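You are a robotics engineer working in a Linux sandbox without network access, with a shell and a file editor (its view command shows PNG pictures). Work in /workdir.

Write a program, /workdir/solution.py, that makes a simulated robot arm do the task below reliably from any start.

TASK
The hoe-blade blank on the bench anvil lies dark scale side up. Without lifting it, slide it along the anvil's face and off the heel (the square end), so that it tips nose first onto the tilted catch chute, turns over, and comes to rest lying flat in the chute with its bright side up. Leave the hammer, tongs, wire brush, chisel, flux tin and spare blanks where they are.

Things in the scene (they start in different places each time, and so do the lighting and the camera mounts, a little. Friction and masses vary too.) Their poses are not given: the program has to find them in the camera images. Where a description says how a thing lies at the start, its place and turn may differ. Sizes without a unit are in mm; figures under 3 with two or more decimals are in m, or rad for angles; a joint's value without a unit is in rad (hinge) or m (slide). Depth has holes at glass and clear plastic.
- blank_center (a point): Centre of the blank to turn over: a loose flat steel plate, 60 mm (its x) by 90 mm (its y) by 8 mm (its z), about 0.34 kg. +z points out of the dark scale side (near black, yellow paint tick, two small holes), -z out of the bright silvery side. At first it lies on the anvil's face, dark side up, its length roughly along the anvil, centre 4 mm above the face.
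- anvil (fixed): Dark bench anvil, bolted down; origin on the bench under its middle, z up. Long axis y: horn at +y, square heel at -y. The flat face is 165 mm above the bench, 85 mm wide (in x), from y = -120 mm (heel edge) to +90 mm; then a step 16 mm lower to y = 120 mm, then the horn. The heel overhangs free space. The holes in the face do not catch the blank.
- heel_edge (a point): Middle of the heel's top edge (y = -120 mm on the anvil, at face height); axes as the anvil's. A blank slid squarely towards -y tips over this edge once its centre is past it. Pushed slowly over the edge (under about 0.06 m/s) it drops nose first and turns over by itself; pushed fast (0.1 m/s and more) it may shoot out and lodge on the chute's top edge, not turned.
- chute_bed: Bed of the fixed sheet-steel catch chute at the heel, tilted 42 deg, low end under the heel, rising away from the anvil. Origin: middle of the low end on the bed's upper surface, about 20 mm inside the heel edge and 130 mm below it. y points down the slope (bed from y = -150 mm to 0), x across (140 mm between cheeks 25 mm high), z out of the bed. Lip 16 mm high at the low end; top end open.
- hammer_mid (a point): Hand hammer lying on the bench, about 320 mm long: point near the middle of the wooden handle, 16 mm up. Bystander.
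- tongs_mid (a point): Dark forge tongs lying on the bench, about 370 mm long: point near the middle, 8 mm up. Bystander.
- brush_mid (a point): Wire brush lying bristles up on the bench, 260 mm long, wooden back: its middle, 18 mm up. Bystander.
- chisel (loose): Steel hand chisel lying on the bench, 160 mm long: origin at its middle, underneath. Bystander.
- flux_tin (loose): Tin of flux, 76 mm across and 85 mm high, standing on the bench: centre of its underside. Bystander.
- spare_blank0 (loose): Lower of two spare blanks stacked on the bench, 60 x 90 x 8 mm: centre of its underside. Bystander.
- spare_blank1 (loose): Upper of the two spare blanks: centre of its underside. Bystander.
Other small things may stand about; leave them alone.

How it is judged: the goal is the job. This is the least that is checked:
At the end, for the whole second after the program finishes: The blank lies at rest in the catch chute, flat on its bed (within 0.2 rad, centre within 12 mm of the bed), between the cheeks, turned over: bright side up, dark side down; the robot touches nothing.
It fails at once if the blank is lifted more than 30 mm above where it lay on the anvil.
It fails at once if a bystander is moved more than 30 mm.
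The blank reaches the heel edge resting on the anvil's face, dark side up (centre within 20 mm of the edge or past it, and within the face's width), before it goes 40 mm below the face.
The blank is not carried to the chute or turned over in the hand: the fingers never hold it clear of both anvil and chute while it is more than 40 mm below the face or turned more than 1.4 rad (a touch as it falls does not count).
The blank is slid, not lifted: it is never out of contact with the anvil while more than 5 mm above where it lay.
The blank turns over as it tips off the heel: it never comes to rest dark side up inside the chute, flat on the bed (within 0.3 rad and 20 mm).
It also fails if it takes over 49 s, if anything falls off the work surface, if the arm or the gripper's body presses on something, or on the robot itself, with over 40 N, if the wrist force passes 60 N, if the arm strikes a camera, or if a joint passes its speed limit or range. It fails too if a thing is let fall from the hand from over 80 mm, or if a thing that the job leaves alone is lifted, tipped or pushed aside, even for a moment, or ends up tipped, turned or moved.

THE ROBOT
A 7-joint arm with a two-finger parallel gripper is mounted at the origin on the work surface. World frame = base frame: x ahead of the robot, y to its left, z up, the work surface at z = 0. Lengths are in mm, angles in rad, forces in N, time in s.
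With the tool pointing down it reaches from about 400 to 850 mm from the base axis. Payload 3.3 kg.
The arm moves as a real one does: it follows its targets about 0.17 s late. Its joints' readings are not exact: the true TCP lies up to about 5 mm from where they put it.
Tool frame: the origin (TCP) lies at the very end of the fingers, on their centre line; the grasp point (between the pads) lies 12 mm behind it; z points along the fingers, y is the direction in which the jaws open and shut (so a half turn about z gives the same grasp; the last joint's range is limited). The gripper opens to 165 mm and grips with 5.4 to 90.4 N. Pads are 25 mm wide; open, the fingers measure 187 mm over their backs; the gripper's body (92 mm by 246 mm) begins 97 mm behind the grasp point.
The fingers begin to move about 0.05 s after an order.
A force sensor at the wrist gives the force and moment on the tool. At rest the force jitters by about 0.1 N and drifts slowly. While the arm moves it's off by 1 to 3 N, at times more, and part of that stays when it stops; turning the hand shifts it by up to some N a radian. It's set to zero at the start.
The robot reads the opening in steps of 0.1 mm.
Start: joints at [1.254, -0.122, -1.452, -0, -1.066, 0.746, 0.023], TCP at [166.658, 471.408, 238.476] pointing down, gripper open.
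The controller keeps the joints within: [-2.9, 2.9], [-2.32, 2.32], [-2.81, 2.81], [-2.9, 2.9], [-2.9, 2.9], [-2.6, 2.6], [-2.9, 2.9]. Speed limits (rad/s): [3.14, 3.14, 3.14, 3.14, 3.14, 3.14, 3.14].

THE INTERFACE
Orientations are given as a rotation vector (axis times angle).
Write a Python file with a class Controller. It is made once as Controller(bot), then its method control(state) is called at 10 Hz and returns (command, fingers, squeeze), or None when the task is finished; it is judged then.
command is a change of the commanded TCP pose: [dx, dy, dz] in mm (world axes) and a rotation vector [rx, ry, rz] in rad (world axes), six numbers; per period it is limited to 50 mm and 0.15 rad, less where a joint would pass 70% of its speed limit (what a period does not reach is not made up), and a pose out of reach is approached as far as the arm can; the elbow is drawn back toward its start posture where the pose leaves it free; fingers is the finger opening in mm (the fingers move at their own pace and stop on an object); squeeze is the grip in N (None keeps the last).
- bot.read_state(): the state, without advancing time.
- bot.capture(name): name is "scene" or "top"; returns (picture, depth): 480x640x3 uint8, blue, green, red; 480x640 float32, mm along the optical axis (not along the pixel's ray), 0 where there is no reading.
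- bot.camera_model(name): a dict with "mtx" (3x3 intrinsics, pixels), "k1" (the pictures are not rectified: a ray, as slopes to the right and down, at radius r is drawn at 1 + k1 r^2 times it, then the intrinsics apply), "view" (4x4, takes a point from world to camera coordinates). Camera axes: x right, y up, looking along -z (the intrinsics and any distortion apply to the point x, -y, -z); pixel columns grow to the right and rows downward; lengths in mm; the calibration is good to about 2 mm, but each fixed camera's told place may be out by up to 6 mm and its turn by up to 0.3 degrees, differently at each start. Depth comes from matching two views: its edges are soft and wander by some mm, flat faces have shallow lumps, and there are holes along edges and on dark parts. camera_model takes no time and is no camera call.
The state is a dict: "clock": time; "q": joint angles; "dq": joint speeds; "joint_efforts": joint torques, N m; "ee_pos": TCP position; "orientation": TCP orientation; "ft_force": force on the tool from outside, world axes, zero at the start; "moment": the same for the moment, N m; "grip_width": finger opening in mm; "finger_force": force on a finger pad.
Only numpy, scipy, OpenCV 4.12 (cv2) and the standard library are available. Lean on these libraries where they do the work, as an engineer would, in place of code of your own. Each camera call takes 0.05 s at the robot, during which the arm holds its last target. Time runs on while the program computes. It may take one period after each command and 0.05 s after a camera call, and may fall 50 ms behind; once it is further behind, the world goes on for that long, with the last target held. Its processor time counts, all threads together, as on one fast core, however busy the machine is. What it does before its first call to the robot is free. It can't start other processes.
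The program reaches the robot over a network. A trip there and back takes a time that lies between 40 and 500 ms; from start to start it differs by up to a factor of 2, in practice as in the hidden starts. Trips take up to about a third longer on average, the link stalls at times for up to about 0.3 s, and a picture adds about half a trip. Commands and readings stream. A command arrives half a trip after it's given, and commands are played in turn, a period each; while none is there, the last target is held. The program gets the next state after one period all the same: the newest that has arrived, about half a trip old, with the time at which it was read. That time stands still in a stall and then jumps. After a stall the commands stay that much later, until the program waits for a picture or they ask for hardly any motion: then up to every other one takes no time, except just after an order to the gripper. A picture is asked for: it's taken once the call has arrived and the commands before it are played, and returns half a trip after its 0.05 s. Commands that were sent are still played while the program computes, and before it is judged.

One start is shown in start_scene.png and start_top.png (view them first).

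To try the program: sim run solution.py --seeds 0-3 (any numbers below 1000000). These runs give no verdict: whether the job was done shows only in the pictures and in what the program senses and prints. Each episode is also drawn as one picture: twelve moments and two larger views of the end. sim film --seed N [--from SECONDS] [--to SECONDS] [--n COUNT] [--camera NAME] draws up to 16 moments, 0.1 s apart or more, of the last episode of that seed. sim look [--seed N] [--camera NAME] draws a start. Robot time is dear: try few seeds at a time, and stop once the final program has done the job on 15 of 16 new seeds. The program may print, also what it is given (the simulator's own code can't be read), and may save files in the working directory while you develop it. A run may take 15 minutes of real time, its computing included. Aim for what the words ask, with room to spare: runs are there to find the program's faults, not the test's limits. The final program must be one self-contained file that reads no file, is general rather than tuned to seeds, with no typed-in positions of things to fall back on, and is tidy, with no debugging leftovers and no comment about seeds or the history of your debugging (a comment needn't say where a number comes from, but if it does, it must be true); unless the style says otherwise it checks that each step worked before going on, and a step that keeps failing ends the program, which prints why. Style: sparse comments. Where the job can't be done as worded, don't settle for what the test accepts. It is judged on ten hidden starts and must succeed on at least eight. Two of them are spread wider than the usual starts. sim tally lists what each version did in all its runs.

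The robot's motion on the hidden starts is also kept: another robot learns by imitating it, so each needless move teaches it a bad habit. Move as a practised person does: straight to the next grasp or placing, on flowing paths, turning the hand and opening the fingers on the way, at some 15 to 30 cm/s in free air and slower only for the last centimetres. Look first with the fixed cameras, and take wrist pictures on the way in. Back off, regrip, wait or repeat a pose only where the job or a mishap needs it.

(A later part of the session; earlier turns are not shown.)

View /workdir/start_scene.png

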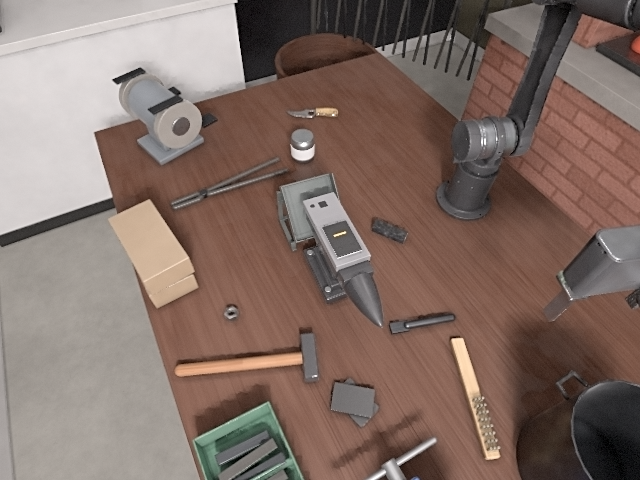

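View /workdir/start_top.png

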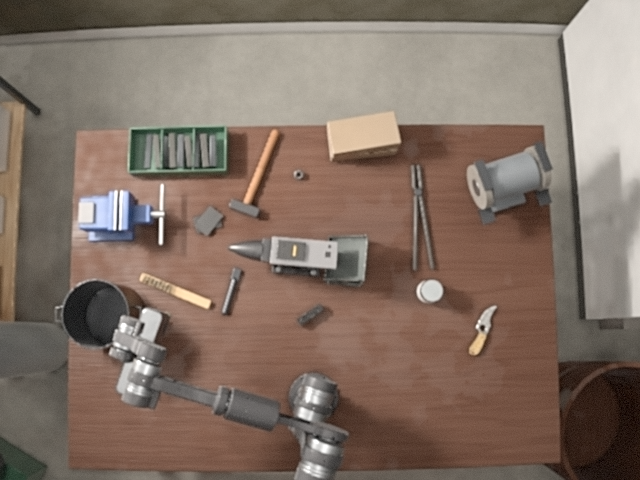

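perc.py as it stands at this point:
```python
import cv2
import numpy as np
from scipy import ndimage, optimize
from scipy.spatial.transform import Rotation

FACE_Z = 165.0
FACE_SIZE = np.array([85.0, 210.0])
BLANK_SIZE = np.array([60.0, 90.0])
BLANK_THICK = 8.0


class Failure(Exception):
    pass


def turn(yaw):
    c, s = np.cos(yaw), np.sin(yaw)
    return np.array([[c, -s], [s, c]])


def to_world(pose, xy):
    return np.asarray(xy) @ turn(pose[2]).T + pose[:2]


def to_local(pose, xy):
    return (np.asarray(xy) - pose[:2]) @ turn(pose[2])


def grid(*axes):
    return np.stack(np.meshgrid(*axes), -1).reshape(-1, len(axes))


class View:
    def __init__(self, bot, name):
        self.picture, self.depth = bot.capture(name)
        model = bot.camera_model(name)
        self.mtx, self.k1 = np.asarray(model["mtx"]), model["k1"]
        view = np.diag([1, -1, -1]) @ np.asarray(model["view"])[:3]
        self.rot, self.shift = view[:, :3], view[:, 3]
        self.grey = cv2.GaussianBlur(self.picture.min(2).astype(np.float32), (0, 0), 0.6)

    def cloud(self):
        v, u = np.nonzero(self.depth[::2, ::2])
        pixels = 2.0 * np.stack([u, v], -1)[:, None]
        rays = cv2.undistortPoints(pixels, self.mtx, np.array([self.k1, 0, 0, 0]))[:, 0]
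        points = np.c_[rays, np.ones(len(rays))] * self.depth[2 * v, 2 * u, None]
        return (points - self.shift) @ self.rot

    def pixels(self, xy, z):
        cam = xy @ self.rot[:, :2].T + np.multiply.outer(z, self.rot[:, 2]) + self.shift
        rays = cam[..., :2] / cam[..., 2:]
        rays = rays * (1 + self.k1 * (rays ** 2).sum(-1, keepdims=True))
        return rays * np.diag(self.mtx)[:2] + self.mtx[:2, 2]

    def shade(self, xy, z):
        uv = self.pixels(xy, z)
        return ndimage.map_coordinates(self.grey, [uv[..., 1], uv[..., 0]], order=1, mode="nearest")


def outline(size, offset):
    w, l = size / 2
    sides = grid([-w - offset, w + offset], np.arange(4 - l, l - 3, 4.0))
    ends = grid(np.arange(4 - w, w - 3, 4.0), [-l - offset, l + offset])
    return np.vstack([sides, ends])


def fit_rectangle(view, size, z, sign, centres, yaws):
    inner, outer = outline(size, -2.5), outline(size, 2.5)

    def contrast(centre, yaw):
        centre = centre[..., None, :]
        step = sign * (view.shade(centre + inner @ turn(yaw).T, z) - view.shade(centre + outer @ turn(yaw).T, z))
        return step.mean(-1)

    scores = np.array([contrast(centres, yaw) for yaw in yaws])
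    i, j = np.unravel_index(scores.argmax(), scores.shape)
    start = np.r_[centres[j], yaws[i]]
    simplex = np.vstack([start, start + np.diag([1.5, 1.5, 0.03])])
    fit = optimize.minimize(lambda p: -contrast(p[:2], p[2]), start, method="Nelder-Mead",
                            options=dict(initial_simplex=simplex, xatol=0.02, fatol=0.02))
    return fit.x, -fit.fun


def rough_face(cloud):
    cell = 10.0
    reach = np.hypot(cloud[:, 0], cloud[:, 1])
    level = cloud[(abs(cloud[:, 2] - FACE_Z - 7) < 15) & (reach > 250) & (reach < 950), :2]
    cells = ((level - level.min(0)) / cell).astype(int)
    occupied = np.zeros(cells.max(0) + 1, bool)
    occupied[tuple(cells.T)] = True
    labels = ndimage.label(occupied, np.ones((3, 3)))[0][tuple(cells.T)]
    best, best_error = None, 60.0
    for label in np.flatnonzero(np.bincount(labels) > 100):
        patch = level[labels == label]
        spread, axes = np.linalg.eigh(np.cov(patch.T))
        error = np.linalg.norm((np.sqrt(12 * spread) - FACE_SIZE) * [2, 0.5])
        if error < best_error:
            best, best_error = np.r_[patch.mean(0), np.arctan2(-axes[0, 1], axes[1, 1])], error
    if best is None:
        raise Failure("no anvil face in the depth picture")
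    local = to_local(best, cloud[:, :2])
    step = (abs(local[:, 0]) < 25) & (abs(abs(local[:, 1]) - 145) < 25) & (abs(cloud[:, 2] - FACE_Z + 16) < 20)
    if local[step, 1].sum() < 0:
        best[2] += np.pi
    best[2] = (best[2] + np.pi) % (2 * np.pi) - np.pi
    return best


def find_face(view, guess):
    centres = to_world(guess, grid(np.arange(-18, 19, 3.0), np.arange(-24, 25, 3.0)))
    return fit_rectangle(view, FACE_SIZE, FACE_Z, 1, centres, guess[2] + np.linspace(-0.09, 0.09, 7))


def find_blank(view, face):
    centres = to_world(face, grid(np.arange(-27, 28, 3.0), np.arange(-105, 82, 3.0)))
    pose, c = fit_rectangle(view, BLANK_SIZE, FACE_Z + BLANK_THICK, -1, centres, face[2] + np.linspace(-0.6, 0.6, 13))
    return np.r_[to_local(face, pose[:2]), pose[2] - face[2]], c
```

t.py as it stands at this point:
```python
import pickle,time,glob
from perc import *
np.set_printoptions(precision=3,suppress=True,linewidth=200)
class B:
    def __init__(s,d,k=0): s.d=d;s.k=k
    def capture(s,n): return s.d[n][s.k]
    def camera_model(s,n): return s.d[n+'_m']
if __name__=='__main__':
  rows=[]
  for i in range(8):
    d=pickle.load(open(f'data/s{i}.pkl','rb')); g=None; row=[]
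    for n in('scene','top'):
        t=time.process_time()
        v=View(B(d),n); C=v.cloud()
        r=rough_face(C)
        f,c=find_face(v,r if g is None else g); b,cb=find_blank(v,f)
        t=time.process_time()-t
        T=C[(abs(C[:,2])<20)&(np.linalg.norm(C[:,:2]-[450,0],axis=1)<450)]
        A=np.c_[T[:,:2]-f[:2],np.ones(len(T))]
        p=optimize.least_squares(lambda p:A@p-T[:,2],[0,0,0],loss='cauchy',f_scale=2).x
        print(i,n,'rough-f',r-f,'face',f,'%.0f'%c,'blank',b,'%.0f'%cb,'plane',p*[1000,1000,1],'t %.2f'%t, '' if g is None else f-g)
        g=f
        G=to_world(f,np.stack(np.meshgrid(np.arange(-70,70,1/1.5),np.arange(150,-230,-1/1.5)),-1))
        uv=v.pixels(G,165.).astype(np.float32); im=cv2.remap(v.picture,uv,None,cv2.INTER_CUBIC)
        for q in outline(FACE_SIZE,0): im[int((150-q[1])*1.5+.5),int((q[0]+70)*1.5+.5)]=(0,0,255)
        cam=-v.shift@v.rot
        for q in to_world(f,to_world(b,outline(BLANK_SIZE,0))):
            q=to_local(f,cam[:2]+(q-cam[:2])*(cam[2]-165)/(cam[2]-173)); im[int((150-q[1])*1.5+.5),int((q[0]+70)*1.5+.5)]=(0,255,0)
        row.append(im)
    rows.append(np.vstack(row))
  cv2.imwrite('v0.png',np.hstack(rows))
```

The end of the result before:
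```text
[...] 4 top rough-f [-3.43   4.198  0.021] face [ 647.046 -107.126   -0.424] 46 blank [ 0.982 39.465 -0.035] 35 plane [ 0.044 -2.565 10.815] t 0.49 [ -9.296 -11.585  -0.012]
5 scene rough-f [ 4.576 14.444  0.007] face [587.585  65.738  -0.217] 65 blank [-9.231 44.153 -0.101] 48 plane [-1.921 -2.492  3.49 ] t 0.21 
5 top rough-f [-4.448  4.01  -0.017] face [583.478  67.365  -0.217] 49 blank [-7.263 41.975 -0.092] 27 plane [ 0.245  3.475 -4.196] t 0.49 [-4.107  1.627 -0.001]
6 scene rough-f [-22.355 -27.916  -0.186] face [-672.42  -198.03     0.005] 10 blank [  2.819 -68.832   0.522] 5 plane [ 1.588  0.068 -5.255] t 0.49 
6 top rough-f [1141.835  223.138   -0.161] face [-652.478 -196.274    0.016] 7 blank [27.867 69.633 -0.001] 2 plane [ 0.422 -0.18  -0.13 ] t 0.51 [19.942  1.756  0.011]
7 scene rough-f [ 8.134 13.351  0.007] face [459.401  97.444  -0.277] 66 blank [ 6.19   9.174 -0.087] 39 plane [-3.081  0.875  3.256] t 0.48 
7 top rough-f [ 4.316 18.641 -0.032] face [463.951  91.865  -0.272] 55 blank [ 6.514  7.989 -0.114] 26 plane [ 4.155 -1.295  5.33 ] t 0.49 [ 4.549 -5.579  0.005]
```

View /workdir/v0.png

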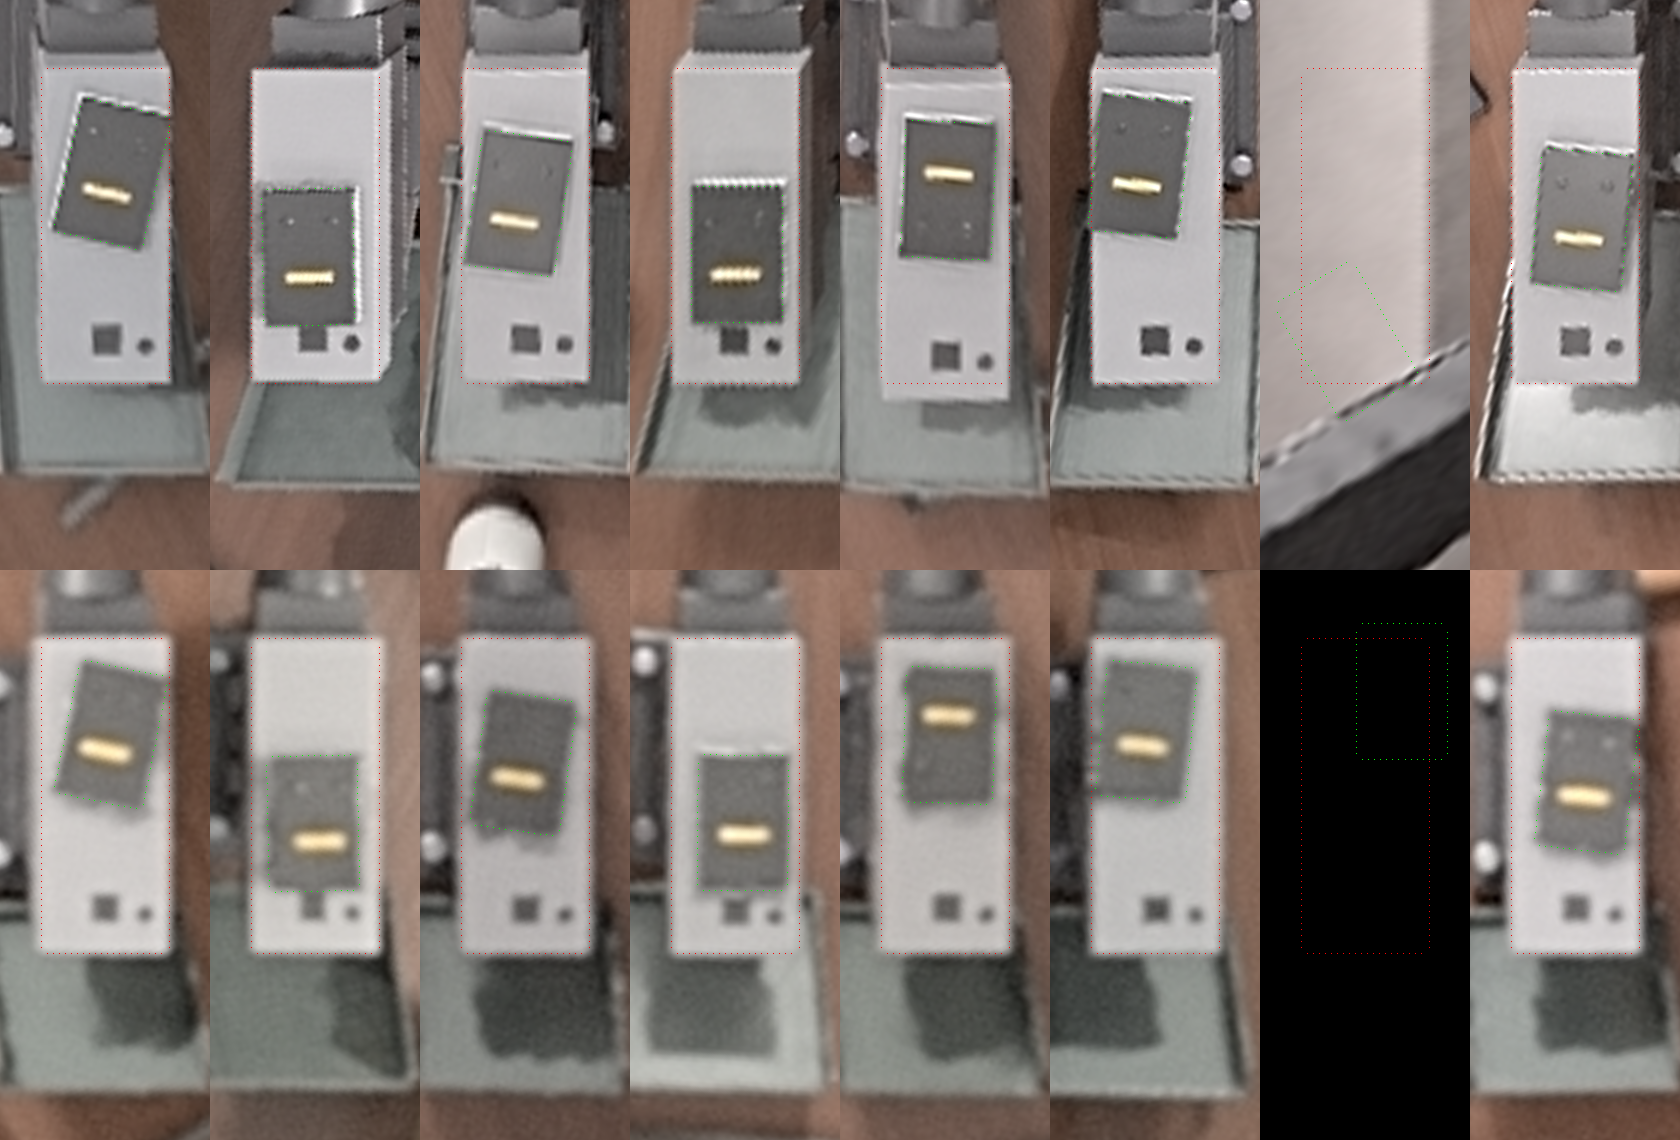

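```bash
cd /workdir; cat > solution.py <<'E'
"""Slide the hoe-blade blank off the anvil's heel so that it turns over into the chute."""
import cv2
import numpy as np
from scipy import ndimage, optimize
from scipy.interpolate import BPoly
from scipy.spatial.transform import Rotation

PERIOD = 0.1

# Poses are (x, y, yaw). The face's frame lies at its middle, with y towards the horn.
FACE_Z = 165.0
FACE_SIZE = np.array([85.0, 210.0])
STEP_DROP = 16.0
HEEL_Y = -FACE_SIZE[1] / 2
BLANK_SIZE = np.array([60.0, 90.0])
BLANK_THICK = 8.0

FINGER_HALF_WIDTH = 12.5
OPENING = 22.0
LANDING_GAP = 12.0
SKIM = 3.0

FREE_SPEED = 280.0
TOUCH_SPEED = 6.0
SLIDE_SPEED = 70.0
TIP_SPEED = 35.0
ACCELERATION = 500.0
TOUCH_FORCE = 4.0
JAM_FORCE = 20.0


class Failure(Exception):
    pass


def turn(yaw):
    c, s = np.cos(yaw), np.sin(yaw)
    return np.array([[c, -s], [s, c]])


def wrap(angle, period=2 * np.pi):
    return (angle + period / 2) % period - period / 2


def to_world(pose, xy):
    return np.asarray(xy) @ turn(pose[2]).T + pose[:2]


def to_local(pose, xy):
    return (np.asarray(xy) - pose[:2]) @ turn(pose[2])


def grid(xs, ys):
    return np.stack(np.meshgrid(xs, ys), -1).reshape(-1, 2)


class View:
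    """One picture with its depth, from a camera levelled against the bench."""

    def __init__(self, bot, name):
        picture, self.depth = bot.capture(name)
        model = bot.camera_model(name)
        self.mtx, self.k1 = np.asarray(model["mtx"]), model["k1"]
        view = np.diag([1, -1, -1]) @ np.asarray(model["view"])[:3]
        self.rot = view[:, :3]
        self.eye = -view[:, 3] @ self.rot
        # In the weakest colour channel only bare steel is bright, not paint or wood.
        self.grey = cv2.GaussianBlur(picture.min(2).astype(np.float32), (0, 0), 0.6)
        self.level()

    def level(self):
        cloud = self.cloud(8)
        bench = cloud[(abs(cloud[:, 2]) < 25) & in_workspace(cloud)]
        if len(bench) < 100:
            raise Failure("the bench is not in the depth picture")
        terms = np.c_[bench[:, :2] - self.eye[:2], np.ones(len(bench))]
        plane = optimize.least_squares(lambda p: terms @ p - bench[:, 2], [0, 0, np.median(bench[:, 2])],
                                       jac=lambda p: terms.copy(), loss="cauchy", f_scale=3.0, x_scale="jac").x
        self.plane = plane
        self.rot = self.rot @ Rotation.from_rotvec([plane[1], -plane[0], 0]).as_matrix()

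    def cloud(self, stride):
        v, u = stride * np.array(np.nonzero(self.depth[::stride, ::stride]))
        pixels = np.stack([u, v], -1)[:, None].astype(float)
        rays = cv2.undistortPoints(pixels, self.mtx, np.array([self.k1, 0, 0, 0]))[:, 0]
        points = np.c_[rays, np.ones(len(rays))] * self.depth[v, u, None]
        return np.einsum("ni,ij->nj", points, self.rot) + self.eye

    def pixels(self, xy, z):
        points = np.stack(np.broadcast_arrays(xy[..., 0], xy[..., 1], z), -1)
        cam = (points - self.eye) @ self.rot.T
        rays = cam[..., :2] / cam[..., 2:]
        rays *= 1 + self.k1 * (rays ** 2).sum(-1, keepdims=True)
        return rays * np.diag(self.mtx)[:2] + self.mtx[:2, 2]

    def shade(self, xy, z):
        uv = self.pixels(xy, z)
        return ndimage.map_coordinates(self.grey, [uv[..., 1], uv[..., 0]], order=1, mode="nearest")


def in_workspace(cloud):
    reach = np.hypot(cloud[:, 0], cloud[:, 1])
    return (cloud[:, 0] > 0) & (reach > 200) & (reach < 1000)


def outline(size):
    """Points along a rectangle's edges, and their outward normals."""
    w, l = size / 2
    sides = grid([-w, w], np.linspace(4 - l, l - 4, int(l / 2.5)))
    ends = grid(np.linspace(4 - w, w - 4, int(w / 2.5)), [-l, l])
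    return np.vstack([sides, ends]), np.vstack([np.sign(sides) * [1, 0], np.sign(ends) * [0, 1]])


def fit_plate(view, size, z, wall, sign, centres, yaws):
    """Pose and edge contrast of a level plate that is brighter (sign 1) or darker (-1) than its surround.

    Where a side wall faces the camera, the surround is sampled below that wall.
    """
    edge, normal = outline(size)
    eye = to_local(np.r_[centres.mean(0), yaws.mean()], view.eye[:2])
    outer_z = z - wall * (((eye - edge) * normal).sum(1) > 0)

    def contrast(centre, yaw):
        inner = view.shade(centre[..., None, :] + (edge - 2.5 * normal) @ turn(yaw).T, z)
        outer = view.shade(centre[..., None, :] + (edge + 2.5 * normal) @ turn(yaw).T, outer_z)
        return sign * (inner - outer).mean(-1)

    scores = np.array([contrast(centres, yaw) for yaw in yaws])
    i, j = np.unravel_index(scores.argmax(), scores.shape)
    start = np.r_[centres[j], yaws[i]]
    simplex = np.vstack([start, start + np.diag([1.5, 1.5, 0.03])])
    fit = optimize.minimize(lambda p: -contrast(p[:2], p[2]), start, method="Nelder-Mead",
                            options=dict(initial_simplex=simplex, xatol=0.05, fatol=0.02))
    return fit.x, -fit.fun


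def face_candidates(cloud):
    """Rough poses of the patches at face height that are about the face's size."""
    level = cloud[(abs(cloud[:, 2] - FACE_Z - 7) < 16) & in_workspace(cloud), :2]
    if not len(level):
        return
    cells = ((level - level.min(0)) / 10).astype(int)
    occupied = np.zeros(cells.max(0) + 1, bool)
    occupied[tuple(cells.T)] = True
    labels = ndimage.label(occupied, np.ones((3, 3)))[0][tuple(cells.T)]
    for label in np.flatnonzero(np.bincount(labels) > 100):
        patch = level[labels == label]
        spread, axes = np.linalg.eigh(np.cov(patch.T))
        width, length = np.sqrt(12 * spread)
        if not (60 < width < 120 and 160 < length < 350):
            continue
        pose = np.r_[patch.mean(0), np.arctan2(-axes[0, 1], axes[1, 1])]
        x, y = to_local(pose, cloud[:, :2]).T
        horn = (abs(x) < 25) & (abs(abs(y) - 140) < 25) & (abs(cloud[:, 2] - FACE_Z + STEP_DROP) < 14)
        if y[horn].sum() < 0:
            pose[2] += np.pi
        heel = np.percentile(to_local(pose, patch)[:, 1], 1)
        yield np.r_[to_world(pose, [0, heel - HEEL_Y]), wrap(pose[2])]


def fit_face(view, guess):
    offsets = np.arange(-21, 22, 3.0)
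    return fit_plate(view, FACE_SIZE, FACE_Z, STEP_DROP, 1, to_world(guess, grid(offsets, offsets)),
                     guess[2] + np.linspace(-0.08, 0.08, 5))


def find_face(view):
    fits = [fit_face(view, guess) for guess in face_candidates(view.cloud(2))]
    face, contrast = max(fits, key=lambda fit: fit[1], default=(None, 0))
    print('face', face, contrast)
    return face if contrast > 20 else None


def find_blank(view, face):
    """The blank's pose in the face's frame, or None."""
    centres = to_world(face, grid(np.arange(-28, 29, 4.0), np.arange(-104, 81, 4.0)))
    pose, contrast = fit_plate(view, BLANK_SIZE, FACE_Z + BLANK_THICK, 0, -1, centres,
                               face[2] + np.linspace(-0.6, 0.6, 13))
    print('blank', to_local(face, pose[:2]), pose[2] - face[2], contrast)
    return np.r_[to_local(face, pose[:2]), pose[2] - face[2]] if contrast > 20 else None


def bezier(*poses):
    return BPoly(np.array(poses, float)[:, None], [0, 1])(np.linspace(0, 1, 200))


def timed(path, limit, start_speed=0.0, end_speed=0.0):
    """Resample a path of (x, y, z, yaw) to one pose a period, within a speed limit and the acceleration."""
    ds = np.maximum(np.linalg.norm(np.diff(path[:, :3], axis=0), axis=1), 1e-9)
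    s = np.r_[0, ds.cumsum()]
    cap = np.ones(len(s)) * limit
    cap[[0, -1]] = start_speed, end_speed
    speed = np.sqrt((cap ** 2 + 2 * ACCELERATION * abs(s[:, None] - s)).min(1))
    t = np.r_[0, (2 * ds / (speed[1:] + speed[:-1])).cumsum()]
    ticks = np.linspace(0, t[-1], int(np.ceil(t[-1] / PERIOD)) + 1)[1:]
    return np.stack([np.interp(ticks, t, column) for column in path.T], -1)


def hand_rotation(yaw):
    """Fingers down, jaws opening along the x axis of a frame turned by yaw."""
    return Rotation.from_euler("xz", [np.pi, yaw - np.pi / 2])


class Controller:
    def __init__(self, bot):
        self.bot = bot
        self.state = None
        self.target = None
        self.job = self.run()

    def control(self, state):
        self.state = state
        try:
            pose = next(self.job)
        except StopIteration:
            return None
        except Failure as failure:
            print("Stopped:", failure)
            return None
        dx, dy, dz, dyaw = pose - self.target
        self.target = pose
        return [dx, dy, dz, 0.0, 0.0, dyaw], OPENING, 40.0

    def run(self):
        jaws = Rotation.from_rotvec(self.state["orientation"]).apply([0, 1, 0])
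        self.target = np.r_[self.state["ee_pos"], wrap(np.arctan2(jaws[1], jaws[0]), np.pi)]
        scene, top = View(self.bot, "scene"), View(self.bot, "top")
        seen = find_face(scene)
        blank = find_blank(scene, seen)
        from_top, c = fit_face(top, seen)
        print('top', from_top - seen, c, scene.plane, top.plane)
        face = 0.6 * seen + 0.4 * from_top

        room = FACE_SIZE[1] / 2 - to_world(blank, [0, BLANK_SIZE[1] / 2])[1]
        gap = np.clip(room / 2, 6, LANDING_GAP)
        behind = to_world(blank, [0, BLANK_SIZE[1] / 2 + gap + FINGER_HALF_WIDTH])
        yaw = self.target[3] + wrap(face[2] + blank[2] - self.target[3], np.pi)
        hover = np.r_[to_world(face, behind), FACE_Z + BLANK_THICK + 6, yaw]
        high = max(self.target[2], FACE_Z + 75)
        path = bezier(self.target, np.r_[hover[:2], high, yaw], np.r_[hover[:2], high, yaw], hover)
        yield from timed(path, FREE_SPEED, 0, TOUCH_SPEED)
        forces = []
        for i in range(80):
            forces.append(self.state["ft_force"][2])
            if i > 5 and forces[-1] - np.median(forces[-6:]) > TOUCH_FORCE:
                break
            yield self.target - [0, 0, TOUCH_SPEED * PERIOD, 0]
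        z = self.state["ee_pos"][2]
        print('touch', z, self.target)
        for i in range(6):
            yield np.r_[self.target[:2], z + SKIM, yaw]
        end = [0, HEEL_Y + BLANK_SIZE[1] / 2 + FINGER_HALF_WIDTH - 18]
        end[0] = blank[0] * 0.5
        third = (behind[1] - end[1]) / 3
        knots = [behind, behind - turn(blank[2]) @ [0, third * 0.5], np.add(end, [0, third]), end]
        yaws = [yaw, yaw, yaw - blank[2], yaw - blank[2]]
        path = bezier(*[np.r_[to_world(face, k), z + SKIM, a] for k, a in zip(knots, yaws)])
        left = np.linalg.norm(path[:, :2] - path[-1, :2], axis=1)
        yield from timed(path, np.interp(left, [35, 55], [TIP_SPEED, SLIDE_SPEED]))
        back = np.r_[turn(face[2]) @ [0, 1], 0, 0]
        up = np.array([0, 0, 1, 0])
        yield from timed(bezier(self.target, self.target + 40 * up, self.target + 60 * up + 60 * back), FREE_SPEED)
        for i in range(3):
            yield self.target
        View(self.bot, "top"), View(self.bot, "scene")
E
cat > mkdev.sh <<'E'
cat solution.py > dev.py
cat >> dev.py <<'F'

import pickle
np.set_printoptions(precision=3, suppress=True, linewidth=200)
_C = Controller
class _Bot:
    def __init__(s, b): s.b = b; s.caps = []
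    def capture(s, n):
        r = s.b.capture(n); s.caps.append((n, r)); return r
    def __getattr__(s, k): return getattr(s.b, k)
class Controller(_C):
    def __init__(s, bot):
        super().__init__(_Bot(bot)); s.log = []
    def control(s, st):
        r = super().control(st)
        s.log.append((st, None if s.target is None else s.target.copy()))
        if r is None:
            m = {n: s.bot.camera_model(n) for n in ('scene', 'top')}
            k = abs(int(m['top']['view'][0][3] * 1000))
            pickle.dump(dict(log=s.log, caps=s.bot.caps, m=m), open('data/r_%d.pkl' % k, 'wb')); print('saved', k)
        return r
F
E
cat > lg.py <<'E'
import pickle,sys,numpy as np
from scipy.spatial.transform import Rotation as R
np.set_printoptions(precision=2,suppress=True,linewidth=200,floatmode='fixed')
d=pickle.load(open(f'data/r_{sys.argv[1]}.pkl','rb'))
for s,t in d['log']: print('%.2f'%s['clock'],t,s['ee_pos'],s['ft_force'],R.from_rotvec(s['orientation']).apply([0,0,1000])[:2],'%.0f'%s['grip_width'])
E
cat > t.py <<'E'
import pickle,time
from solution import *
np.set_printoptions(precision=3,suppress=True,linewidth=200)
class B:
    def __init__(s,d,k=0): s.d=d;s.k=k
    def capture(s,n): return s.d[n][s.k]
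    def camera_model(s,n): return s.d[n+'_m']
for i in range(8):
  d=pickle.load(open(f'data/s{i}.pkl','rb'))
  for k in (0,1):
    t=time.process_time()
    s,tp=View(B(d,k),'scene'),View(B(d,k),'top'); f=find_face(s); b=find_blank(s,f); g,c=fit_face(tp,f)
    print(i,'   top',g-f,c,s.plane[2],tp.plane[2],time.process_time()-t)
E
python3 t.py; sh mkdev.sh; sim run dev.py --seeds 0
```

```text
face [ 649.504 -117.91    -0.484] 62.449649810791016
blank [ 2.068 40.901] -0.21594788417099653 54.56808853149414
0    top [-6.181  2.55  -0.003] 56.79669189453125 3.2330579811670423 -5.86540960064051 0.18677154500000004
face [ 649.249 -118.241   -0.484] 62.45166015625
blank [ 2.059 40.951] -0.21743160320152005 54.509010314941406
0    top [ 3.691  5.611 -0.003] 56.43722915649414 3.3253416256508057 -4.457387477489213 0.16461441999999993
face [621.12   12.597   0.449] 90.82515716552734
blank [ -1.035 -16.374] 0.01626886436241315 61.3019905090332
1    top [-5.775  2.695  0.006] 64.29495239257812 5.47281351882348 3.301290807857317 0.22189239599999988
face [621.279  12.317   0.449] 90.66741180419922
blank [ -1.003 -16.424] 0.01609171950467503 60.90221405029297
1    top [-11.825  -0.872   0.006] 64.38509368896484 5.448072998704459 1.8756119417398107 0.2006856720000001
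face [475.695 -32.556  -0.41 ] 71.14586639404297
blank [-4.032 22.306] -0.14291553228209913 54.49897384643555
2    top [ 3.636 -2.297  0.007] 55.18330764770508 2.04447828986559 11.220305982985163 0.18476812099999984
face [475.428 -32.465  -0.41 ] 71.17469787597656
blank [-4.076 22.362] -0.14209595370866113 54.462528228759766
2    top [6.15  0.356 0.007] 55.07893371582031 2.3525902597021378 10.550904953354937 0.17560938199999998
face [ 498.107 -135.499    0.084] 78.39500427246094
blank [  4.826 -12.581] 0.005077746534277283 62.6815071105957
3    top [-5.6   -8.762  0.002] 55.728206634521484 -3.38959684077621 0.6753167604514868 0.18801226599999987
face [ 497.931 -135.579    0.084] 78.58348083496094
blank [  4.89  -12.522] 0.0077471348315654165 62.85517883300781
3    top [-8.116 -7.761  0.004] 55.634517669677734 -3.410180990865459 1.1089438961463374 0.16048835500000003
face [ 653.812 -107.037   -0.414] 70.30574035644531
blank [ 0.511 40.605] -0.04711375874321122 66.1824951171875
4    top [-8.857 -4.843 -0.01 ] 55.29253387451172 2.3106459072729164 10.56341755427918 0.15713348199999988
face [ 653.753 -107.114   -0.414] 70.35668182373047
blank [ 0.477 40.68 ] -0.046121406788278196 66.22122192382812
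4    top [ -9.671 -10.209  -0.009] 55.228668212890625 2.4611502991198506 10.876520831843672 0.158650803
face [588.864  67.526  -0.211] 83.65382385253906
blank [-8.865 44.258] -0.10333200520274374 48.402992248535156
5    top [-7.481 -7.98  -0.003] 58.086509704589844 2.6062094318334394 -3.648734771758069 0.18030406799999987
face [588.714  67.174  -0.211] 83.52960968017578
blank [-8.906 44.33 ] -0.10345054719762697 48.36915969848633
5    top [-12.366  -4.474  -0.002] 58.06601333618164 2.7772190927488407 -4.496737237016838 0.15565856
face [491.49   32.423  -0.12 ] 69.13630676269531
blank [  4.383 -12.163] 0.12985790325879876 41.85911178588867
6    top [-11.059   4.852  -0.006] 45.71673583984375 -2.074403481196378 0.012921910899864894 0.15883768299999979
face [492.563  33.105  -0.12 ] 69.10741424560547
blank [  4.444 -12.1  ] 0.1286561042625493 42.234214782714844
6    top [-8.733  5.835 -0.006] 45.63395690917969 -2.72541871273399 0.1661005886753293 0.16892897399999995
face [460.558  95.656  -0.279] 79.30811309814453
blank [6.322 9.894] -0.08333691363650098 38.641456604003906
7    top [-11.975  -1.201   0.006] 61.5238151550293 3.393392986846239 3.8691314439059004 0.21868740200000003
face [461.435  95.86   -0.279] 79.06996154785156
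blank [6.309 9.927] -0.08258562738157099 38.69526672363281
7    top [-9.943 -1.511  0.007] 61.551082611083984 3.1032322604324385 3.9322204923717208 0.1849164929999998
seed 0: ran (13.85 s, 0.17 s of it while the program computed)
  peaks (forces smoothed over 0.04 s; joint_speed as a share of its limit): {'wrist_N': 10.01, 'joint_speed': 0.19}
  printed:
    face [ 649.504 -117.91    -0.484] 62.449649810791016
    blank [ 2.068 40.901] -0.21594788417099653 54.56808853149414
    top [-6.361  3.053 -0.003] 56.860408782958984 [-0.004  0.004  3.233] [ 0.006  0.002 -5.339]
    touch 165.04387789742566 [711.443 -29.832 159.8    -0.701]
    saved 1840
seed 0 drawn, picture: /workdir/pics/film_9_0.png
1 run
```

View /workdir/pics/film_9_0.png

```bash
cd /workdir; python3 lg.py 1840; ls . data pics
```

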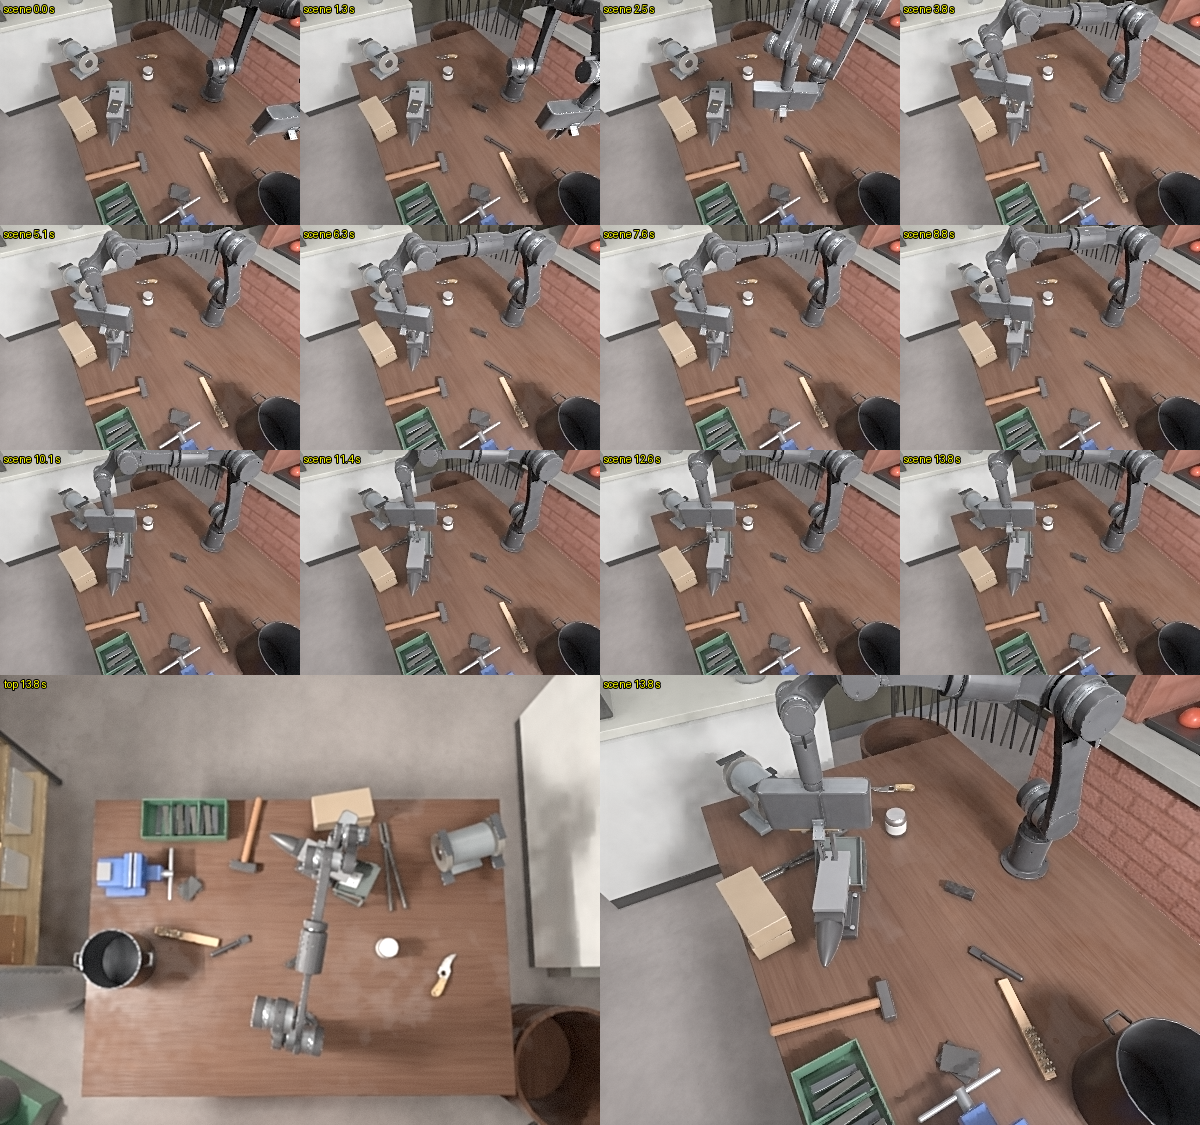

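```text
0.00 [170.45 467.14 235.94  -0.34] [166.57 470.70 235.91] [0.00 0.00 0.00] [-1.22 -3.52] 165
0.64 [174.33 463.58 235.97  -0.35] [166.46 470.74 235.90] [-0.10 -0.01  0.03] [-1.11 -3.58] 165
0.74 [183.16 455.47 236.03  -0.35] [166.45 470.74 235.90] [-0.23 -0.05 -0.09] [-1.13 -3.58] 162
0.85 [196.12 443.56 236.13  -0.36] [167.23 470.31 236.71] [-0.50 -0.22  0.13] [-0.69 -1.94] 139
0.95 [212.61 428.41 236.25  -0.37] [171.14 467.04 237.57] [-1.10 -0.00 -0.65] [-0.41 -1.15] 113
1.05 [232.43 410.20 236.40  -0.38] [178.01 460.69 238.04] [-0.86  1.04  0.35] [-0.43 -1.10] 86
1.15 [253.04 391.27 236.55  -0.40] [188.81 451.14 238.42] [-0.02  0.88 -0.06] [-0.24 -0.56] 60
1.25 [273.65 372.34 236.69  -0.41] [203.15 438.34 238.72] [-1.16  0.91  0.03] [-0.13 -0.26] 33
1.35 [294.26 353.41 236.83  -0.42] [220.67 422.57 238.97] [-1.28  2.12 -2.38] [-0.08 -0.18] 23
1.45 [314.86 334.48 236.96  -0.44] [240.13 404.93 239.19] [-0.28 -1.54 -0.19] [-0.04 -0.13] 22
1.54 [335.47 315.55 237.08  -0.45] [258.67 388.02 239.35] [-0.78  1.86 -0.07] [-0.01 -0.10] 22
1.65 [356.08 296.62 237.19  -0.47] [280.84 367.69 239.53] [0.30 1.09 1.80] [ 0.03 -0.06] 22
1.74 [376.69 277.68 237.28  -0.48] [299.66 350.41 239.65] [0.35 0.65 0.16] [ 0.02 -0.04] 22
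1.85 [397.30 258.75 237.35  -0.49] [321.80 329.84 239.71] [ 1.21 -0.29 -1.05] [0.08 0.01] 22
1.95 [417.90 239.82 237.40  -0.51] [341.17 309.78 239.05] [ 2.15 -0.19 -1.26] [-1.44 -1.53] 22
2.04 [438.51 220.89 237.42  -0.52] [358.70 291.48 238.73] [ 1.70  0.45 -0.47] [-4.27 -3.80] 22
2.15 [459.12 201.96 237.40  -0.53] [380.52 270.94 238.84] [-0.95  1.10 -0.81] [-5.09 -3.97] 22
2.24 [479.73 183.03 237.33  -0.55] [399.61 254.05 238.95] [ 0.77 -1.01  0.25] [-4.24 -2.97] 22
2.34 [500.34 164.10 237.20  -0.56] [420.71 235.67 239.05] [0.79 1.41 0.03] [-2.66 -1.73] 22
2.44 [520.94 145.17 237.00  -0.57] [441.60 217.09 239.10] [ 0.23  1.58 -1.64] [-1.73 -1.04] 22
2.55 [541.55 126.24 236.69  -0.59] [463.54 196.65 239.09] [-0.10  0.08 -0.00] [-1.83 -0.95] 22
2.65 [562.16 107.31 236.25  -0.60] [483.35 177.97 239.07] [ 0.72 -0.17  0.36] [-2.12 -0.97] 22
2.75 [582.76  88.38 235.64  -0.62] [503.45 159.62 239.01] [ 1.49  1.79 -2.05] [-2.19 -0.87] 22
2.85 [603.36  69.46 234.77  -0.63] [523.77 141.30 238.85] [ 1.02 -1.34  1.14] [-2.20 -0.77] 22
2.94 [623.95  50.55 233.54  -0.64] [542.48 124.47 238.59] [ 1.39  1.79 -0.55] [-2.23 -0.64] 22
3.05 [644.51  31.65 231.74  -0.66] [564.78 104.01 238.14] [-0.33 -1.54  1.89] [-2.27 -0.59] 22
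3.14 [665.01  12.82 228.94  -0.67] [583.65  86.71 237.57] [0.32 0.30 0.25] [-2.32 -0.52] 22
3.25 [684.88  -5.43 224.20  -0.68] [605.95  66.26 236.60] [ 0.52 -0.57  0.61] [-2.35 -0.43] 22
3.34 [700.74 -20.00 216.17  -0.69] [624.85  48.98 235.38] [ 0.82 -1.72 -0.82] [-2.33 -0.33] 22
3.45 [709.47 -28.02 202.98  -0.70] [647.16  28.58 233.15] [-0.24 -0.21  1.73] [-2.15 -0.26] 22
3.55 [711.29 -29.69 190.18  -0.70] [667.37   9.98 229.61] [ 1.76 -1.58 -1.27] [-1.62 -0.17] 22
3.65 [711.44 -29.83 182.11  -0.70] [685.38  -8.44 223.48] [ 0.38 -0.40 -0.40] [-0.73 -0.13] 22
3.75 [711.44 -29.83 179.00  -0.70] [698.25 -22.04 213.61] [ 1.96 -0.87  0.10] [-0.77 -1.46] 22
3.85 [711.44 -29.83 178.40  -0.70] [704.69 -28.25 202.18] [ 1.62 -1.01 -0.95] [-3.39 -1.38] 22
3.95 [711.44 -29.83 177.80  -0.70] [709.53 -29.91 193.93] [ 1.05  0.12 -0.74] [ 0.71 -1.22] 22
4.05 [711.44 -29.83 177.20  -0.70] [710.74 -29.61 187.33] [ 0.79 -0.10 -0.40] [ 0.45 -0.49] 22
4.14 [711.44 -29.83 176.60  -0.70] [711.18 -29.49 184.01] [ 0.61 -0.94 -0.67] [ 0.36 -0.26] 22
4.24 [711.44 -29.83 176.00  -0.70] [711.50 -29.47 182.26] [ 0.70 -0.29  0.16] [ 0.71 -0.21] 22
4.35 [711.44 -29.83 175.40  -0.70] [711.60 -29.44 181.06] [ 0.54 -0.33 -0.44] [ 0.72 -0.15] 22
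4.45 [711.44 -29.83 174.80  -0.70] [711.60 -29.42 180.14] [ 0.66  0.14 -0.42] [ 0.54 -0.11] 22
4.55 [711.44 -29.83 174.20  -0.70] [711.57 -29.40 179.32] [ 0.78  0.21 -0.23] [ 0.32 -0.06] 22
4.65 [711.44 -29.83 173.60  -0.70] [711.54 -29.39 178.58] [ 0.62 -0.10 -0.15] [ 0.17 -0.05] 22
4.75 [711.44 -29.83 173.00  -0.70] [711.53 -29.39 177.91] [ 0.32 -0.40  0.21] [ 0.09 -0.02] 22
4.85 [711.44 -29.83 172.40  -0.70] [711.52 -29.37 177.25] [ 0.52 -0.37 -0.17] [ 0.01 -0.02] 22
4.94 [711.44 -29.83 171.80  -0.70] [711.52 -29.29 176.68] [ 0.73 -0.00  0.17] [-0.01 -0.01] 22
5.05 [711.44 -29.83 171.20  -0.70] [711.52 -29.21 176.03] [ 0.41 -0.19 -0.12] [-0.01 -0.01] 22
5.14 [711.44 -29.83 170.60  -0.70] [711.52 -29.16 175.47] [-0.02 -0.31 -0.62] [-0.02 -0.03] 22
5.25 [711.44 -29.83 170.00  -0.70] [711.52 -29.12 174.82] [ 0.41 -0.64  0.17] [-0.02 -0.01] 22
5.34 [711.44 -29.83 169.40  -0.70] [711.53 -29.12 174.28] [ 0.49 -0.12  0.03] [ 0.00 -0.01] 22
5.44 [711.44 -29.83 168.80  -0.70] [711.53 -29.11 173.67] [ 0.35 -0.10  0.15] [-0.02 -0.02] 22
5.55 [711.44 -29.83 168.20  -0.70] [711.53 -29.11 173.02] [ 0.52 -0.07  0.36] [-0.01 -0.02] 22
5.65 [711.44 -29.83 167.60  -0.70] [711.55 -29.12 172.46] [0.29 0.04 0.58] [ 0.07 -0.02] 22
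5.75 [711.44 -29.83 167.00  -0.70] [711.72 -28.92 171.94] [ 0.80 -0.28  0.30] [0.47 0.09] 22
5.85 [711.44 -29.83 166.40  -0.70] [711.56 -28.66 171.27] [ 0.63 -0.13 -0.10] [0.08 0.10] 22
5.94 [711.44 -29.83 165.80  -0.70] [711.48 -28.49 170.68] [ 0.83 -0.06  0.09] [-0.13  0.10] 22
6.05 [711.44 -29.83 165.20  -0.70] [711.49 -28.46 169.96] [ 0.52 -0.09  0.05] [-0.18  0.10] 22
6.15 [711.44 -29.83 164.60  -0.70] [711.52 -28.46 169.37] [ 0.44 -0.00  0.04] [-0.13  0.10] 22
6.25 [711.44 -29.83 164.00  -0.70] [711.52 -28.45 168.78] [ 0.32 -0.21 -0.00] [-0.10  0.10] 22
6.34 [711.44 -29.83 163.40  -0.70] [711.54 -28.46 168.25] [ 0.41 -0.11  0.03] [-0.05  0.09] 22
6.45 [711.44 -29.83 162.80  -0.70] [711.55 -28.46 167.61] [ 0.51  0.06 -0.07] [-0.02  0.10] 22
6.55 [711.44 -29.83 162.20  -0.70] [711.55 -28.47 167.02] [ 0.19 -0.34 -0.06] [-0.01  0.09] 22
6.64 [711.44 -29.83 161.60  -0.70] [711.54 -28.58 166.47] [ 0.61 -0.14  0.10] [-0.01  0.10] 22
6.75 [711.44 -29.83 161.00  -0.70] [711.63 -28.70 165.88] [0.66 0.07 0.23] [0.24 0.11] 22
6.84 [711.44 -29.83 160.40  -0.70] [711.62 -28.69 165.32] [ 0.67 -0.02  0.26] [0.19 0.09] 22
6.95 [711.44 -29.83 159.80  -0.70] [711.60 -28.67 165.08] [0.36 0.22 2.81] [0.15 0.09] 22
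7.05 [711.44 -29.83 168.04  -0.70] [711.60 -28.68 165.04] [0.48 0.02 6.36] [0.10 0.08] 22
7.14 [711.44 -29.83 168.04  -0.70] [711.60 -28.68 165.02] [0.46 0.14 8.58] [0.03 0.06] 22
7.24 [711.44 -29.83 168.04  -0.70] [711.61 -28.68 165.00] [-0.05  0.23 10.12] [0.07 0.06] 22
7.35 [711.44 -29.83 168.04  -0.70] [711.62 -28.67 165.17] [ 0.66  0.11 -0.27] [-0.20  0.11] 22
7.44 [711.44 -29.83 168.04  -0.70] [711.65 -28.72 166.52] [ 0.34  0.58 -0.33] [-0.08  0.12] 22
7.54 [711.44 -29.83 168.04  -0.70] [711.50 -28.59 168.05] [ 0.90  0.39 -0.18] [-0.53  0.11] 22
7.65 [709.85 -31.75 168.04  -0.70] [711.36 -28.35 169.06] [ 0.35 -0.12 -0.14] [-0.91  0.12] 22
7.75 [705.77 -36.90 168.04  -0.70] [711.44 -28.28 169.61] [ 0.41  0.12 -0.07] [-0.72  0.11] 22
7.84 [701.55 -42.46 168.04  -0.69] [711.47 -28.54 169.85] [0.89 0.21 0.15] [-0.58  0.11] 22
7.94 [697.41 -48.08 168.04  -0.68] [711.30 -28.90 169.90] [ 1.48  2.77 -0.73] [-0.65  0.93] 22
8.05 [693.33 -53.75 168.04  -0.67] [709.27 -32.35 170.33] [ 1.47  1.96 -1.54] [0.29 0.85] 22
8.14 [689.29 -59.45 168.04  -0.66] [705.74 -36.86 170.40] [ 0.59  0.76 -1.02] [0.05 0.84] 22
8.24 [685.30 -65.18 168.04  -0.65] [701.41 -42.41 170.51] [ 1.52  1.32 -0.55] [-0.14  0.84] 22
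8.35 [681.35 -70.93 168.04  -0.63] [696.76 -48.57 170.65] [ 0.38  0.04 -0.23] [-0.07  0.82] 22
8.45 [677.42 -76.71 168.04  -0.62] [692.58 -54.30 170.72] [ 0.04  0.92 -0.63] [-0.01  0.73] 22
8.55 [673.53 -82.51 168.04  -0.61] [688.48 -60.10 170.74] [ 1.52  0.71 -1.26] [0.00 0.45] 22
8.65 [669.67 -88.33 168.04  -0.60] [684.47 -65.86 170.74] [ 1.03 -0.60 -1.93] [0.04 0.29] 22
8.74 [665.84 -94.16 168.04  -0.59] [680.86 -71.12 170.75] [ 2.19  1.36 -0.46] [0.09 0.22] 22
8.85 [ 662.03 -100.02  168.04   -0.58] [676.65 -77.37 170.74] [ 0.20  1.81 -1.72] [0.14 0.14] 22
8.94 [ 658.26 -105.89  168.04   -0.57] [673.10 -82.68 170.74] [ 0.03  0.77 -1.00] [0.16 0.10] 22
9.05 [ 654.51 -111.79  168.04   -0.55] [668.93 -88.97 170.73] [ 0.29  0.64 -0.18] [0.16 0.09] 22
9.15 [ 650.79 -117.70  168.04   -0.54] [665.11 -94.82 170.74] [ 1.71  1.45 -0.19] [0.18 0.07] 22
9.25 [ 647.11 -123.63  168.04   -0.53] [ 661.33 -100.68  170.73] [ 1.26  1.42 -0.33] [0.19 0.07] 22
9.35 [ 643.50 -129.51  168.04   -0.53] [ 657.55 -106.56  170.72] [ 1.57  1.54 -0.57] [0.17 0.06] 22
9.45 [ 640.37 -134.66  168.04   -0.52] [ 653.81 -112.46  170.71] [1.24 1.74 0.47] [0.18 0.06] 22
9.55 [ 637.77 -138.99  168.04   -0.51] [ 650.11 -118.37  170.71] [ 1.55  1.61 -0.86] [0.18 0.05] 22
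9.65 [ 635.60 -142.64  168.04   -0.51] [ 646.50 -124.21  170.73] [ 1.91  0.56 -0.03] [ 0.05 -0.09] 22
9.74 [ 633.77 -145.76  168.04   -0.50] [ 643.65 -128.90  170.72] [ 1.27  1.48 -0.22] [ 0.13 -0.12] 22
9.85 [ 632.00 -148.77  168.04   -0.50] [ 640.50 -134.06  170.71] [0.91 1.62 0.39] [ 0.13 -0.11] 22
9.95 [ 630.25 -151.79  168.04   -0.50] [ 637.97 -138.26  170.71] [ 0.71  2.06 -0.39] [ 0.13 -0.11] 22
10.05 [ 628.51 -154.82  168.04   -0.49] [ 635.82 -141.89  170.71] [ 0.98  2.64 -0.23] [ 0.17 -0.11] 22
10.15 [ 626.79 -157.86  168.04   -0.49] [ 633.91 -145.13  170.72] [ 1.27  2.78 -0.36] [ 0.21 -0.11] 22
10.25 [ 625.07 -160.90  168.04   -0.49] [ 632.12 -148.19  170.75] [0.28 2.32 0.45] [ 0.29 -0.12] 22
10.35 [ 623.38 -163.95  168.04   -0.49] [ 630.39 -151.22  170.77] [1.30 1.47 0.25] [ 0.37 -0.14] 22
10.44 [ 621.69 -167.01  168.04   -0.49] [ 628.84 -154.00  170.83] [1.10 3.16 1.03] [ 0.51 -0.15] 22
10.55 [ 620.02 -170.07  168.04   -0.49] [ 627.04 -157.28  170.92] [1.84 2.36 1.88] [ 0.70 -0.17] 22
10.64 [ 618.37 -173.15  168.04   -0.49] [ 625.52 -160.06  171.00] [2.04 1.65 2.00] [ 0.86 -0.21] 22
10.75 [ 617.33 -175.12  168.04   -0.49] [ 623.63 -163.42  171.01] [1.35 1.58 2.84] [ 0.79 -0.23] 22
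10.85 [ 617.36 -175.07  170.30   -0.49] [ 621.06 -167.06  170.55] [-0.38 -0.88 -0.65] [-1.23 -0.59] 22
10.95 [ 617.71 -174.41  176.99   -0.49] [ 618.36 -170.91  169.95] [ 0.78 -0.42 -0.32] [-3.59 -0.23] 22
11.04 [ 619.27 -171.45  187.69   -0.49] [ 617.01 -174.49  170.07] [ 0.62 -0.36  0.06] [-2.97 -0.36] 22
11.15 [ 623.31 -163.77  200.75   -0.49] [ 616.47 -176.12  170.75] [-0.19 -0.15 -0.21] [-2.05 -0.91] 22
11.24 [ 630.12 -150.85  212.99   -0.49] [ 616.11 -175.90  172.29] [-0.07  0.48 -1.25] [-2.87 -0.65] 22
11.34 [ 636.54 -138.67  220.60   -0.49] [ 615.94 -174.48  179.36] [-0.45 -0.51 -1.23] [-5.14  0.04] 22
11.45 [ 641.36 -129.53  225.01   -0.49] [ 618.56 -169.51  192.56] [-0.57 -1.70 -2.24] [-3.43 -0.14] 22
11.55 [ 644.31 -123.93  227.32   -0.49] [ 624.62 -160.89  206.22] [-0.56 -0.89  0.17] [ 1.53 -1.06] 22
11.64 [ 645.31 -122.04  228.04   -0.49] [ 630.63 -150.24  215.92] [ 0.55 -1.08  2.86] [ 3.02 -0.77] 22
11.75 [ 645.31 -122.04  228.04   -0.49] [ 637.20 -137.32  223.22] [ 0.67 -1.60  0.79] [ 3.09 -0.49] 22
11.85 [ 645.31 -122.04  228.04   -0.49] [ 642.05 -127.01  226.94] [0.10 0.01 0.91] [3.00 0.51] 22
11.94 [ 645.31 -122.04  228.04   -0.49] [ 643.86 -122.69  228.76] [ 1.24  0.30 -0.02] [0.91 0.88] 22
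12.05 [ 645.31 -122.04  228.04   -0.49] [ 644.95 -120.88  229.76] [ 0.25  0.30 -0.44] [0.11 0.98] 22
.:
data
dev.py
grab.py
lg.py
mkdev.sh
perc.py
pics
solution.py
start_scene.png
start_top.png
t.py
v0.png
v1.png
viz.py

data:
r_1840.pkl
s0.pkl
s1.pkl
s2.pkl
s3.pkl
s4.pkl
s5.pkl
s6.pkl
s7.pkl

pics:
film_9_0.png
```

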